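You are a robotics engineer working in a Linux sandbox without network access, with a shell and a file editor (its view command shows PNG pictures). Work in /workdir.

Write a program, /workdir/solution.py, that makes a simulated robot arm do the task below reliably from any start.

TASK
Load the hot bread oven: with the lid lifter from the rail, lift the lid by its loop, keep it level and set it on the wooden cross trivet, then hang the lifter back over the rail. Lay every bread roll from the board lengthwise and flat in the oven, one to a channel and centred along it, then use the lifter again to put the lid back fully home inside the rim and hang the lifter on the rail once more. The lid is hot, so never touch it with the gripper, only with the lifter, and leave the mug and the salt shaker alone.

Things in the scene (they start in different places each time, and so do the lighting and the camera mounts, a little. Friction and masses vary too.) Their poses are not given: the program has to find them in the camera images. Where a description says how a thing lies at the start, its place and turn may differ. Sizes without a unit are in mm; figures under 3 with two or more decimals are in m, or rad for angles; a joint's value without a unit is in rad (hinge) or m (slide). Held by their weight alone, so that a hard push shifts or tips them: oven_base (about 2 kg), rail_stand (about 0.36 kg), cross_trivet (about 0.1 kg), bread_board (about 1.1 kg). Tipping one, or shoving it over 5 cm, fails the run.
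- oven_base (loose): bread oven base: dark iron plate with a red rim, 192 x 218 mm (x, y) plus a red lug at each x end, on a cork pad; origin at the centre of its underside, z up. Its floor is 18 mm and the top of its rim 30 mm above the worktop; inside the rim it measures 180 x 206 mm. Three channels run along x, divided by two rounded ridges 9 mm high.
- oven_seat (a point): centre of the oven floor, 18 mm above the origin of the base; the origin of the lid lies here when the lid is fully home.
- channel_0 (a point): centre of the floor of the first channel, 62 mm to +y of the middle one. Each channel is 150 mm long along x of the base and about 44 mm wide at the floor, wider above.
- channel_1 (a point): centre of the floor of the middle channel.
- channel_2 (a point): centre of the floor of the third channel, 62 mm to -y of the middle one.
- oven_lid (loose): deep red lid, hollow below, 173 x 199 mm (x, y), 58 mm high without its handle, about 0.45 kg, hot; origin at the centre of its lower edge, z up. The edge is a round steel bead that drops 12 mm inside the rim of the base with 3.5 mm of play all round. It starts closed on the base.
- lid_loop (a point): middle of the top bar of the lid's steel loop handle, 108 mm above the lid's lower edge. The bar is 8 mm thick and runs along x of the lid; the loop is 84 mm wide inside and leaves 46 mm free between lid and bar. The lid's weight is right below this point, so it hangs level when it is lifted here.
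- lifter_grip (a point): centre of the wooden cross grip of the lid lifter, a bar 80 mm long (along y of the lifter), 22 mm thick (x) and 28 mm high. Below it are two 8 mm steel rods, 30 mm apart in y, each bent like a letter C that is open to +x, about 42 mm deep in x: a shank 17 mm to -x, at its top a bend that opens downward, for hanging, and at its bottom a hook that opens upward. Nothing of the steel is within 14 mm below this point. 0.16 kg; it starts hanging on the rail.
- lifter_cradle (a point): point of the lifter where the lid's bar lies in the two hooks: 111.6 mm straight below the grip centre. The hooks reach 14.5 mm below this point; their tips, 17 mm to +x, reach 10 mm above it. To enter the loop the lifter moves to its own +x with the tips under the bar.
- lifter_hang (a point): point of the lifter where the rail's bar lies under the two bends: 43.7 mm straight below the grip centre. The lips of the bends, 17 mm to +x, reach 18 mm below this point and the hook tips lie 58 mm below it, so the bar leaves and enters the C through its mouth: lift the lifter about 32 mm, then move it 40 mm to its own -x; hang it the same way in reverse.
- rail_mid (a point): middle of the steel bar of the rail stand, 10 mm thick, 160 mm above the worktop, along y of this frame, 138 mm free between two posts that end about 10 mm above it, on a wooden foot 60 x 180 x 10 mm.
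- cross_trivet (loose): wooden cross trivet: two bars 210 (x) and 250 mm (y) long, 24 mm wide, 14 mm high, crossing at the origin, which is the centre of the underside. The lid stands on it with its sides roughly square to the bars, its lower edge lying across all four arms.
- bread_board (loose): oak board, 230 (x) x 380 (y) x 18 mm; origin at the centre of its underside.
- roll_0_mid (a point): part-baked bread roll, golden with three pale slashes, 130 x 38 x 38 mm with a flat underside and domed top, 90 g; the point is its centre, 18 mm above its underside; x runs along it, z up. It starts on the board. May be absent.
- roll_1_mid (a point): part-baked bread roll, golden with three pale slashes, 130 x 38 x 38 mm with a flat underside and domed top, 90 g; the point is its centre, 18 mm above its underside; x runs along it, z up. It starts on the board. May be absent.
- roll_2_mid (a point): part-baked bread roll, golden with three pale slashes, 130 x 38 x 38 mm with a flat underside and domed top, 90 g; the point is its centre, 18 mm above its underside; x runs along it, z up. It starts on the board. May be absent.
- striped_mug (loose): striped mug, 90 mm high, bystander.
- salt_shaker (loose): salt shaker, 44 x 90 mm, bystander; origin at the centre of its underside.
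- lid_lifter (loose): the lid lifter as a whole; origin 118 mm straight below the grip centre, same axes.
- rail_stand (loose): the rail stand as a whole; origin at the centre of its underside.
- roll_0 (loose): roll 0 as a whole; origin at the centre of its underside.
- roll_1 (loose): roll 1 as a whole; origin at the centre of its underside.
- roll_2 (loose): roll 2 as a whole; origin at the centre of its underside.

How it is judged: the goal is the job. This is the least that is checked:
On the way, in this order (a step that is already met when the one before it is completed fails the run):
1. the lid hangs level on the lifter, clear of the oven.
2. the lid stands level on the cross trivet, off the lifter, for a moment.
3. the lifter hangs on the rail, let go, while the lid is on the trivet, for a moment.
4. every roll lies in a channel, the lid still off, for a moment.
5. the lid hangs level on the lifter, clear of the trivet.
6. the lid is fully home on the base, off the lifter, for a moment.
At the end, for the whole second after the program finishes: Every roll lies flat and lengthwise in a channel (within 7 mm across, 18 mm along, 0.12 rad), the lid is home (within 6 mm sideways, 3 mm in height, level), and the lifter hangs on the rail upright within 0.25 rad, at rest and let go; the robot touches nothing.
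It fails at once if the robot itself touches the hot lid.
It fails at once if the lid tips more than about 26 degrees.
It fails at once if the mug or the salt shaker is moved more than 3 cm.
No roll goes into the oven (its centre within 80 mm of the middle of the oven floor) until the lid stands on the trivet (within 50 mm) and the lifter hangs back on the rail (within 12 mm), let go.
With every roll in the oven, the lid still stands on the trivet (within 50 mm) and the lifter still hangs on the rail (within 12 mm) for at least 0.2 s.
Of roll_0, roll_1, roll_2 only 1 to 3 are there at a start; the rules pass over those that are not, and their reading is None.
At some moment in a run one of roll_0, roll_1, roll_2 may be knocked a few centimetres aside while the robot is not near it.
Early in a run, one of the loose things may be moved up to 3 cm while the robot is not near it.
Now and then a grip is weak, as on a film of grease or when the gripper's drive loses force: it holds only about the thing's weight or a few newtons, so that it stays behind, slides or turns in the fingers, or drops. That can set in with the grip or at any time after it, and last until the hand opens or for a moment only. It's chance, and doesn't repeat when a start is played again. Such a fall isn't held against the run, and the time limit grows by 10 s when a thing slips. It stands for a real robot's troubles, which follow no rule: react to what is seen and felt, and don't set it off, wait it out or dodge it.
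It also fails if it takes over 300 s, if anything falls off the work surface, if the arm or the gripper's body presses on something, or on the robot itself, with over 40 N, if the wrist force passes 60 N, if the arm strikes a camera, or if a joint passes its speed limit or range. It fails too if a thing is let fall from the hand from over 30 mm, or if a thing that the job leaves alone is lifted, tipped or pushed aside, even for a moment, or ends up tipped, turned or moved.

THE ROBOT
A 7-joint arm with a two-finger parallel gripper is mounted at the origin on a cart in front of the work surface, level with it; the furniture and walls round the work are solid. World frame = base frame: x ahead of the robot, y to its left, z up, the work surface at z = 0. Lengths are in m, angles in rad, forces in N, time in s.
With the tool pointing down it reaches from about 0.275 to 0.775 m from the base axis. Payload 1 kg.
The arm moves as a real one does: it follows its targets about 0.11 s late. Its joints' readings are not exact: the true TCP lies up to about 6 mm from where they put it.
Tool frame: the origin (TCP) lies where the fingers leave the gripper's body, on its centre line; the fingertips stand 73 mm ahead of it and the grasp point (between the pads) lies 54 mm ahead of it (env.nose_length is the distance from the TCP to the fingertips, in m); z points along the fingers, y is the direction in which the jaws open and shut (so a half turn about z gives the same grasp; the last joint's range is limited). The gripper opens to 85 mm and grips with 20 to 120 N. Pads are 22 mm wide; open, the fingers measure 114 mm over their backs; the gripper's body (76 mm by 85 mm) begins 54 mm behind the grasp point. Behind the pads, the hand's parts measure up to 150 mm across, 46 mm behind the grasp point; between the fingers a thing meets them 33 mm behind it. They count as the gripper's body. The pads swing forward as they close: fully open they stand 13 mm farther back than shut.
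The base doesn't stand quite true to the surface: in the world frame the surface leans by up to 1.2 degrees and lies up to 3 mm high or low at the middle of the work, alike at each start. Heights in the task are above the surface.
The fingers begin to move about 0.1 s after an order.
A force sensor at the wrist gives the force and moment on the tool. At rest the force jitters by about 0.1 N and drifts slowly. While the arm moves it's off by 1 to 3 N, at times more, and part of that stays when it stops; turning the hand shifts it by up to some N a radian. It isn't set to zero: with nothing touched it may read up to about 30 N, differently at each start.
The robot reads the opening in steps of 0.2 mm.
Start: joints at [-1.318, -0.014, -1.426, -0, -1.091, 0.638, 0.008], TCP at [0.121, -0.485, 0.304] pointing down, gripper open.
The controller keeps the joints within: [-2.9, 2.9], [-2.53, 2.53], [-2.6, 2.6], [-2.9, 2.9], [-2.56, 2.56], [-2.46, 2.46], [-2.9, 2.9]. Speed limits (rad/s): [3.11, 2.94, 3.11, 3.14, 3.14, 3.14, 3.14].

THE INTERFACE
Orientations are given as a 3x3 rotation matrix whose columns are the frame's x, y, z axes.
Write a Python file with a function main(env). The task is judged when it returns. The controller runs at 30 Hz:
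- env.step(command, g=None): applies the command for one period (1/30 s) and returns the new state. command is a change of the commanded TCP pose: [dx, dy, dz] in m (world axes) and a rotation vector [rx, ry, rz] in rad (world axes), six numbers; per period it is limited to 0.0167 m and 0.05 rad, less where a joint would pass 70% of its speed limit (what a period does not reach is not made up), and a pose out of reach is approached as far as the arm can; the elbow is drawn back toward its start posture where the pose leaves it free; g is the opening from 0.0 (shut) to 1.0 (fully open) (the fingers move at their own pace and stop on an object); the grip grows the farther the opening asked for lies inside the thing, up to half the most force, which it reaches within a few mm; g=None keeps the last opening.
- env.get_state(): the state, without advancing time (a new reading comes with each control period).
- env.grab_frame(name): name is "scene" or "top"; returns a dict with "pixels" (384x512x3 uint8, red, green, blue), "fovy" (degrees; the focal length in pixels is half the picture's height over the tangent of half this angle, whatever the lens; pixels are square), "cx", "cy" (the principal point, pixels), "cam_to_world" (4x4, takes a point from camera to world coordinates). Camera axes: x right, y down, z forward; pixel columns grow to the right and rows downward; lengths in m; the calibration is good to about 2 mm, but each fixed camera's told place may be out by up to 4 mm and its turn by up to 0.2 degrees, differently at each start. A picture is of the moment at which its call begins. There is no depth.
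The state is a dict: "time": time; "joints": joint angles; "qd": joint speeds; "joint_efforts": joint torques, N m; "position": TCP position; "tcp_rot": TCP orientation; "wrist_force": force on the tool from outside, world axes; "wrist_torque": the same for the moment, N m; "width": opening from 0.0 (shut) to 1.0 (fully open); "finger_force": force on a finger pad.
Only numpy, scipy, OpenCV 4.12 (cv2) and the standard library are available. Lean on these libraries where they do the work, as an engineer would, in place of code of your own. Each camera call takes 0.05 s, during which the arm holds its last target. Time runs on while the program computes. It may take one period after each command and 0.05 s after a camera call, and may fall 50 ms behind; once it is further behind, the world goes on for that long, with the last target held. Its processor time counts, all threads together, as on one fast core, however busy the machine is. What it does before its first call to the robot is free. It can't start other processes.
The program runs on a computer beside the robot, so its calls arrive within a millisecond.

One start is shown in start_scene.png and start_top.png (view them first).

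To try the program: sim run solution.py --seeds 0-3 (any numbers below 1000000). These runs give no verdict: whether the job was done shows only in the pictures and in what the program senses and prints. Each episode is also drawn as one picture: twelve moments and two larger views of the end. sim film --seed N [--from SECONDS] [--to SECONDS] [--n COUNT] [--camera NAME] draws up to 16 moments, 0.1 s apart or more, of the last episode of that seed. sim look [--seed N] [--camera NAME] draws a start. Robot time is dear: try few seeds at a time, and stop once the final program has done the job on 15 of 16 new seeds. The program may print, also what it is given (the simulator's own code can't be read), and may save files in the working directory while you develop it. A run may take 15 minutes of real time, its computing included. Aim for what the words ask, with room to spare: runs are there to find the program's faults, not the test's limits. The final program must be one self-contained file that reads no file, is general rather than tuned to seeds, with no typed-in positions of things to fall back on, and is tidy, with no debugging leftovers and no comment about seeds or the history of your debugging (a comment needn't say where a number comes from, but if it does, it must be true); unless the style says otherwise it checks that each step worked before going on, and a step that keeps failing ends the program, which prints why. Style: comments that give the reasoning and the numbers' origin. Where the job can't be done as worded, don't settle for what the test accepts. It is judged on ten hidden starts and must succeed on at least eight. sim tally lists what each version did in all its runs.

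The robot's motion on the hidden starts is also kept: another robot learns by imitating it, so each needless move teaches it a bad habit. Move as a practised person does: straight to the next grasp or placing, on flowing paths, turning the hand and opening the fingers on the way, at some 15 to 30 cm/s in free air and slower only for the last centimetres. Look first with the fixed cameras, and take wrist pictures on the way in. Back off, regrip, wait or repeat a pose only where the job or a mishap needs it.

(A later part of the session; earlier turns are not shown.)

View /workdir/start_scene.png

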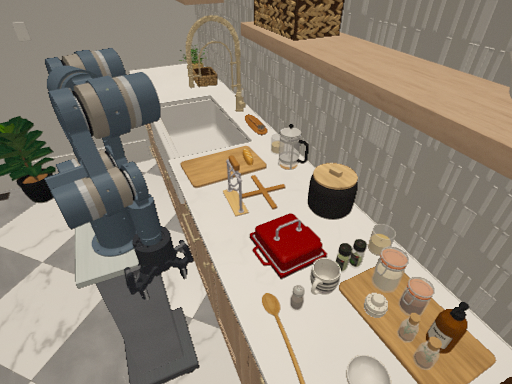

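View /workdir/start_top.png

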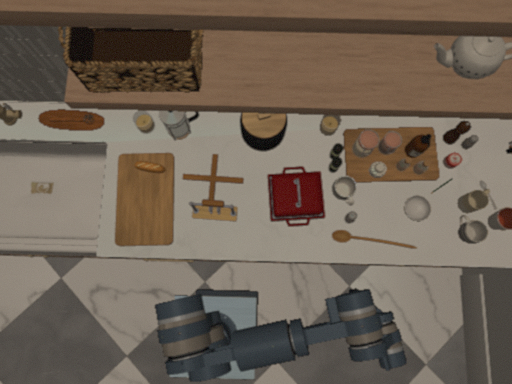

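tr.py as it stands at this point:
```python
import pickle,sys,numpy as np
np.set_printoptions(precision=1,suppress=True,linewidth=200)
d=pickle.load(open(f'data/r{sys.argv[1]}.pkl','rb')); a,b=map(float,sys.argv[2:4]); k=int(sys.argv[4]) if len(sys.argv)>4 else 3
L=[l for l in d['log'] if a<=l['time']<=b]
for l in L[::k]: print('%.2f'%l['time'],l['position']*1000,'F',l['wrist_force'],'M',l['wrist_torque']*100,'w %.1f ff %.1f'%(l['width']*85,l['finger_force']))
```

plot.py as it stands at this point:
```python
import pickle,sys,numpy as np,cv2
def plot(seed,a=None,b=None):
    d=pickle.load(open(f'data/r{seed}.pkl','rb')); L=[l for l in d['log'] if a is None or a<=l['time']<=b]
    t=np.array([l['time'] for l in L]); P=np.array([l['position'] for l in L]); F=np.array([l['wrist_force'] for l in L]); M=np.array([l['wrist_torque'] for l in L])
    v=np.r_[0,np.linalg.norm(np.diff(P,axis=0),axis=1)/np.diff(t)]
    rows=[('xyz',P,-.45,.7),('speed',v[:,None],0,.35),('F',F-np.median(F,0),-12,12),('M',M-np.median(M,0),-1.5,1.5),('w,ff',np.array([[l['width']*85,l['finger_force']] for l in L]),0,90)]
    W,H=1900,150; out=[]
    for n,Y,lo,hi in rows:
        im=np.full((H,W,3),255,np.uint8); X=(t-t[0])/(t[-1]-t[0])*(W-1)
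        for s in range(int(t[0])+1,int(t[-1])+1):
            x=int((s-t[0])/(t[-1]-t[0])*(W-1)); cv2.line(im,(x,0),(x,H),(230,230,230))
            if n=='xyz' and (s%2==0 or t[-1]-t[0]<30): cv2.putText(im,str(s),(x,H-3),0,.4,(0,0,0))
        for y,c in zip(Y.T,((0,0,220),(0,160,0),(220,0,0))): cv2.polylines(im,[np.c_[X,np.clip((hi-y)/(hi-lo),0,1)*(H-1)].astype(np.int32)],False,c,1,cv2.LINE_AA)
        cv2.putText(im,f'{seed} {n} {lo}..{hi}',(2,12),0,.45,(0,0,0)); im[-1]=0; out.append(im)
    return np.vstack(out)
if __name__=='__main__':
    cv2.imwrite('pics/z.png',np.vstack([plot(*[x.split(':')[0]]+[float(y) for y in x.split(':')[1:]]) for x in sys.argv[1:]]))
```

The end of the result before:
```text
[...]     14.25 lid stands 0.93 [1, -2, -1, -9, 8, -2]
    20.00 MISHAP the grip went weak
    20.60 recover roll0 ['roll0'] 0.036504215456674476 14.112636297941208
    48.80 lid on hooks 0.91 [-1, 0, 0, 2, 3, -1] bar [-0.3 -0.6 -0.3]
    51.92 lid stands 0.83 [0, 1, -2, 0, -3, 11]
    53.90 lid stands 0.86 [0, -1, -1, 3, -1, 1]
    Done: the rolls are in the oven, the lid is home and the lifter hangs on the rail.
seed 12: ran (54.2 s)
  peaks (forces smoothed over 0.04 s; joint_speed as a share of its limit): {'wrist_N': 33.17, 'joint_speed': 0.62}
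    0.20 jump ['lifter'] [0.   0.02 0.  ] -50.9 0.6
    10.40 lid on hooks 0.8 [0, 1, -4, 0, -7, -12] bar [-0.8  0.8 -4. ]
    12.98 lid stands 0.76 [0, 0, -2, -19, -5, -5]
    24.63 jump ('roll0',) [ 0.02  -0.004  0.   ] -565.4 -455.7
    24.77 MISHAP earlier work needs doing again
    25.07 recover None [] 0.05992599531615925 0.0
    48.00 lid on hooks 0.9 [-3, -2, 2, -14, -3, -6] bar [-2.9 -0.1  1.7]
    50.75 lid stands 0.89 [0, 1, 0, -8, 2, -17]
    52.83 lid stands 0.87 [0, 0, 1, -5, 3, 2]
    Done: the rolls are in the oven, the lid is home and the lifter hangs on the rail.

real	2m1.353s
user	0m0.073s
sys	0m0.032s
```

```bash
cd /workdir; sed -n '/^seed 12: ran/,$p' last.log | sed -n '22,75p'; echo; sed -n '/^seed 4: ran/,/^seed 12/p' last.log | sed -n '28,50p';  python3 tr.py 4 19.8 25 4 | cut -c1-120; python3 plot.py 1:22:42 12:14:34
```

View /workdir/pics/z.png

```text
    10.40 lid on hooks 0.8 [0, 1, -4, 0, -7, -12] bar [-0.8  0.8 -4. ]
    11.30 == hang_lifter
    12.80 hand [0.494 0.036 0.293] total [0.9 5.8 0. ] 0.7
    12.88 follow ('rail',) ['scene'] 0.89 493 [0, 0, 0, 0, 0, 2]
    12.92 lifter in hand 0.55 216 [0, 0, -3, 5, 0, 0]
    12.98 lid stands 0.76 [0, 0, -2, -19, -5, -5]
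    13.13 follow ('board',) ['scene', 'top'] 0.89 3534 [-1, 1, 0, 0, 0, -1]
    13.17 follow ('roll0',) ['scene', 'top'] 0.64 79 [-4, 0, 0, 0, 0, 17]
    13.20 follow ('roll1',) ['scene', 'top'] 0.83 221 [-1, 0, 0, 0, 0, 5]
    14.30 == pick_roll roll0
    16.30 hand [0.538 0.278 0.177] total [-0.9  2.   0. ] 0.77
    16.38 follow ('roll0',) ['scene'] 0.72 75 [-1, 0, 0, 0, 0, -7]
    16.50 lifter on rail 0.71 319 [1, 3, 0, 0, 31, 0]
    17.40 grip roll0 0.0359 66.15443229675293 [0, 0, 0, -1, 2, 0]
    17.40 == place_roll roll0
    20.30 hand [ 0.439 -0.312  0.173] total [0.  4.4 0. ] 0.82
    20.42 follow ('base',) ['scene'] 0.89 2551 [0, 0, 0, 0, 0, 0]
    20.45 roll0 in hand 0.67 356 [-1, 0, 1, 0, 4, 0]
    20.48 follow ('roll1',) ['scene', 'top'] 0.84 158 [2, 0, 0, 0, 0, 2]
    21.40 == pick_roll roll1
    24.40 hand [0.641 0.238 0.175] total [0.4 5.8 0. ] 0.69
    24.48 follow ('roll1',) ['scene'] 0.81 78 [-3, 0, 0, 0, 0, 18]
    24.63 lifter on rail 0.69 319 [1, 3, 0, 0, 33, 0]
    24.63 jump ('roll0',) [ 0.02  -0.004  0.   ] -565.4 -455.7
    24.77 follow ('roll0',) ['scene', 'top'] 0.78 692 [19, 0, 0, 0, 0, 50]
    24.77 roll0 in oven [19, -62, 0, 0, 0, 50]
    24.77 MISHAP earlier work needs doing again
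    25.07 recover None [] 0.05992599531615925 0.0
    25.20 == pick_roll roll0
    28.10 hand [ 0.456 -0.317  0.174] total [0.  4.5 0. ] 0.79
    28.18 follow ('roll0',) ['scene'] 0.81 405 [0, 1, 0, 0, 0, 0]
    28.30 lifter on rail 0.73 314 [1, 3, 0, 0, 30, 0]
    29.10 grip roll0 0.0359 58.494815826416016 [-1, 0, 0, 2, -2, 0]
    29.10 == place_roll roll0
    29.77 hand [ 0.445 -0.335  0.14 ] total [-0.5  4.2  0. ] 0.74
    29.88 follow ('base',) ['scene'] 0.88 2363 [0, 0, 0, 0, 0, 0]
    29.92 roll0 in hand 0.64 339 [1, 0, 1, 0, -9, 0]
    29.95 follow ('roll1',) ['scene', 'top'] 0.85 158 [1, 0, 0, 0, 0, 0]
    30.87 == pick_roll roll1
    33.87 hand [0.64  0.241 0.175] total [-0.1  4.5  0. ] 0.68
    33.95 follow ('roll1',) ['scene'] 0.8 78 [-6, 0, 0, 0, 0, -1]
    34.07 lifter on rail 0.69 319 [1, 3, 0, 0, 33, 0]
    34.10 follow ('roll0',) ['scene', 'top'] 0.83 698 [1, 0, 0, 0, 0, 2]
    34.10 roll0 in oven [1, -62, 0, 0, 0, 2]
    34.97 grip roll1 0.0359 67.78578042984009 [0, 0, 0, -1, 2, 0]
    34.97 == place_roll roll1
    37.47 hand [ 0.462 -0.197  0.177] total [-0.3  3.7  0. ] 0.79
    37.58 follow ('base',) ['scene'] 0.91 2647 [0, 1, 0, 0, 0, 1]
    37.62 roll1 in hand 0.71 311 [1, 0, 2, 0, -6, 0]
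    38.57 == take_lifter
    40.40 hand [0.423 0.016 0.322] total [-0.1  2.8  0. ] 0.71
    40.48 follow ('rail', 'lifter') ['scene'] 0.87 576 [0, 0, 0, 0, 0, 0]
    40.55 lifter on rail 0.58 136 [1, 1, 0, 0, 16, 0]
    40.67 follow ('roll0',) ['scene', 'top'] 0.83 694 [0, 0, 0, 0, 0, -1]

    14.25 lid stands 0.93 [1, -2, -1, -9, 8, -2]
    14.40 follow ('board',) ['scene', 'top'] 0.92 7955 [0, 0, 0, 0, 0, 1]
    14.43 follow ('roll0',) ['scene', 'top'] 0.81 344 [0, 0, 0, 0, 0, 3]
    14.47 follow ('roll1',) ['scene', 'top'] 0.8 332 [0, 0, 0, 0, 0, 8]
    14.50 follow ('roll2',) ['scene', 'top'] 0.81 336 [0, 0, 0, 0, 0, 3]
    15.57 == pick_roll roll0
    17.67 hand [ 0.622 -0.239  0.177] total [-3.6  2.4  0. ] 0.85
    17.75 follow ('roll0',) ['scene'] 0.81 174 [1, 1, 0, 0, 0, 8]
    17.90 lifter on rail 0.69 367 [3, 2, 0, 0, 70, 0]
    18.77 grip roll0 0.0359 67.61421918869019 [0, 0, 0, 1, 2, 1]
    18.77 == place_roll roll0
    20.00 MISHAP the grip went weak
    20.60 recover roll0 ['roll0'] 0.036504215456674476 14.112636297941208
    20.60 == place_roll roll0
    22.27 hand [0.495 0.3   0.172] total [-5.  -0.6  0. ] 0.88
    22.35 follow ('base',) ['scene'] 0.93 1038 [-1, 1, 0, 0, 0, 2]
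    22.38 roll0 in hand 0.75 183 [2, 0, -1, 0, -7, 0]
    22.50 follow ('roll2',) ['scene', 'top'] 0.8 340 [0, 0, 0, 0, 0, -1]
    22.53 follow ('roll1',) ['scene', 'top'] 0.81 334 [0, 0, 0, 0, 0, 2]
    23.37 == pick_roll roll1
    26.30 hand [ 0.528 -0.245  0.178] total [-3.6  1.1  0. ] 0.83
    26.38 follow ('roll1',) ['scene'] 0.8 162 [1, 0, 0, 0, 0, 4]
    26.50 lifter on rail 0.7 366 [3, 2, 0, 0, 69, 0]
19.80 [ 613.5 -146.   192.9] F [-1.4  2.2 -2.7] M [7.9 3.1 0.9] w 35.9 ff 62.0
19.93 [ 608.4 -113.4  210.2] F [ 0.4  1.3 -2.6] M [ 6.3  2.9 -0.2] w 35.9 ff 62.0
20.07 [603.8 -80.3 226.4] F [ 0.1  0.6 -1.9] M [ 4.4  3.  -0.4] w 36.5 ff 14.4
20.20 [598.7 -47.7 237.4] F [ 0.1  1.4 -1.5] M [8.8 3.4 0.6] w 36.5 ff 14.1
20.33 [594.9 -28.6 240.2] F [-0.9  1.7 -2.2] M [13.   3.9  0.9] w 36.5 ff 14.1
20.47 [593.5 -26.7 239.4] F [-0.7  0.7 -2.4] M [ 3.6  1.3 -0.5] w 36.5 ff 14.1
20.60 [593.  -26.8 238.8] F [-0.4  0.5 -2.7] M [2.6 2.7 1.2] w 36.5 ff 14.1
20.73 [592.5 -26.8 238.6] F [-0.6  0.5 -2.7] M [ 3.2  2.3 -0.3] w 36.5 ff 14.1
20.87 [592.1 -25.6 239. ] F [-0.4 -0.6 -2.8] M [-2.5  0.7  0.7] w 36.5 ff 14.1
21.00 [590.1 -13.2 239.2] F [-0.7 -0.7 -2.8] M [-3.3  1.  -1.3] w 36.5 ff 14.1
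21.13 [585.8  13.3 239.3] F [-0.8 -0.  -2.4] M [-3.1  2.  -0.2] w 36.5 ff 14.1
21.27 [580.1  48.8 239.4] F [-1.4  0.3 -2.1] M [ 0.7  3.1 -2.4] w 36.5 ff 14.1
21.40 [574.2  85.8 237.3] F [-0.9 -0.7 -2.7] M [1.  2.9 0. ] w 36.5 ff 14.1
21.53 [567.2 121.7 233.1] F [-2.1 -0.8 -3.3] M [-1.9  6.6 -1.2] w 36.5 ff 14.1
21.67 [561.6 157.3 226.6] F [-1.2 -0.5 -2.6] M [-2.9  3.8 -1.2] w 36.5 ff 14.1
21.80 [554.4 192.5 217.4] F [-2.5 -1.  -2.4] M [-1.6  3.  -1.7] w 36.5 ff 14.1
21.93 [541.6 225.8 208. ] F [-2.3 -1.2 -0.6] M [-1.8  2.  -0.4] w 36.5 ff 14.1
22.07 [522.8 256.5 195.6] F [-2.2 -1.  -2.2] M [-3.3  5.5  0. ] w 36.5 ff 14.1
22.20 [503.7 285.4 184.5] F [-1.9 -1.1 -3.6] M [-0.5  9.1  0.4] w 36.5 ff 14.1
22.38 [488.7 309.7 173.6] F [-2.  -1.7 -2.9] M [-1.6 13.5  1.3] w 36.5 ff 14.1
22.57 [487.1 313.8 163.7] F [-2.9 -2.  -3. ] M [-6.4 10.3  1.8] w 36.5 ff 14.1
22.70 [487.5 314.4 154.9] F [-3.1 -2.1 -2.5] M [-4.8  7.5  0.1] w 36.5 ff 14.1
22.83 [487.4 314.6 144.8] F [-3.6 -2.3 -2.6] M [-5.2  8.2  1. ] w 36.5 ff 14.1
22.97 [487.8 315.3 132.7] F [-2.8 -2.  -2.6] M [-4.2  7.9  1.3] w 36.5 ff 14.1
23.10 [487.5 315.3 118.8] F [-3.4 -1.7 -3.2] M [-3.9  6.8  1. ] w 36.5 ff 14.1
23.23 [487.3 315.3 110.6] F [-3.2 -1.5 -2.8] M [-4.5  8.1  0.7] w 36.5 ff 14.1
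23.37 [487.9 315.8 109.2] F [-3.3 -2.1 -2.8] M [-5.   9.1  0.2] w 36.5 ff 14.1
23.50 [488.1 315.9 109.2] F [-3.3 -1.8 -1.7] M [-6.   8.6 -0.4] w 47.1 ff 0.0
23.63 [488.1 315.9 109.2] F [-3.1 -2.  -1.9] M [-4.1  9.5  2.3] w 47.1 ff 0.0
23.77 [485.3 314.1 115. ] F [-3.2 -2.2 -2.8] M [-6.9 10.6 -0.3] w 47.1 ff 0.0
23.90 [487.1 315.2 134. ] F [-2.3 -2.1 -1.8] M [-4.1  7.5  1.2] w 50.4 ff 0.0
24.03 [489.1 314.3 150.3] F [-2.7 -0.5 -1.4] M [-0.3 10.4  1.2] w 59.9 ff 0.0
24.17 [496.2 301.1 162.1] F [-2.3 -0.  -2.4] M [ 1.  11.4 -1. ] w 59.9 ff 0.0
24.30 [511.3 274.9 173. ] F [-2.7 -1.5 -1.8] M [-2.6  8.2  0.5] w 59.9 ff 0.0
24.43 [529.2 243.  182.6] F [-1.2 -1.5 -3. ] M [-3.   5.9 -0.4] w 59.9 ff 0.0
24.57 [544.8 209.8 191.9] F [-1.7  0.5 -2.4] M [-2.6  2.6 -1.1] w 59.9 ff 0.0
24.70 [554.  174.7 201.4] F [-0.9  0.3 -2.6] M [-0.8  4.1 -0.2] w 59.9 ff 0.0
24.83 [560.2 138.9 213.5] F [-1.1 -1.5 -1.7] M [-1.1  4.3 -1.7] w 59.9 ff 0.0
24.97 [563.9 102.5 222.6] F [-1.5 -1.5 -2.3] M [-0.2  3.5 -0.5] w 59.9 ff 0.0
```

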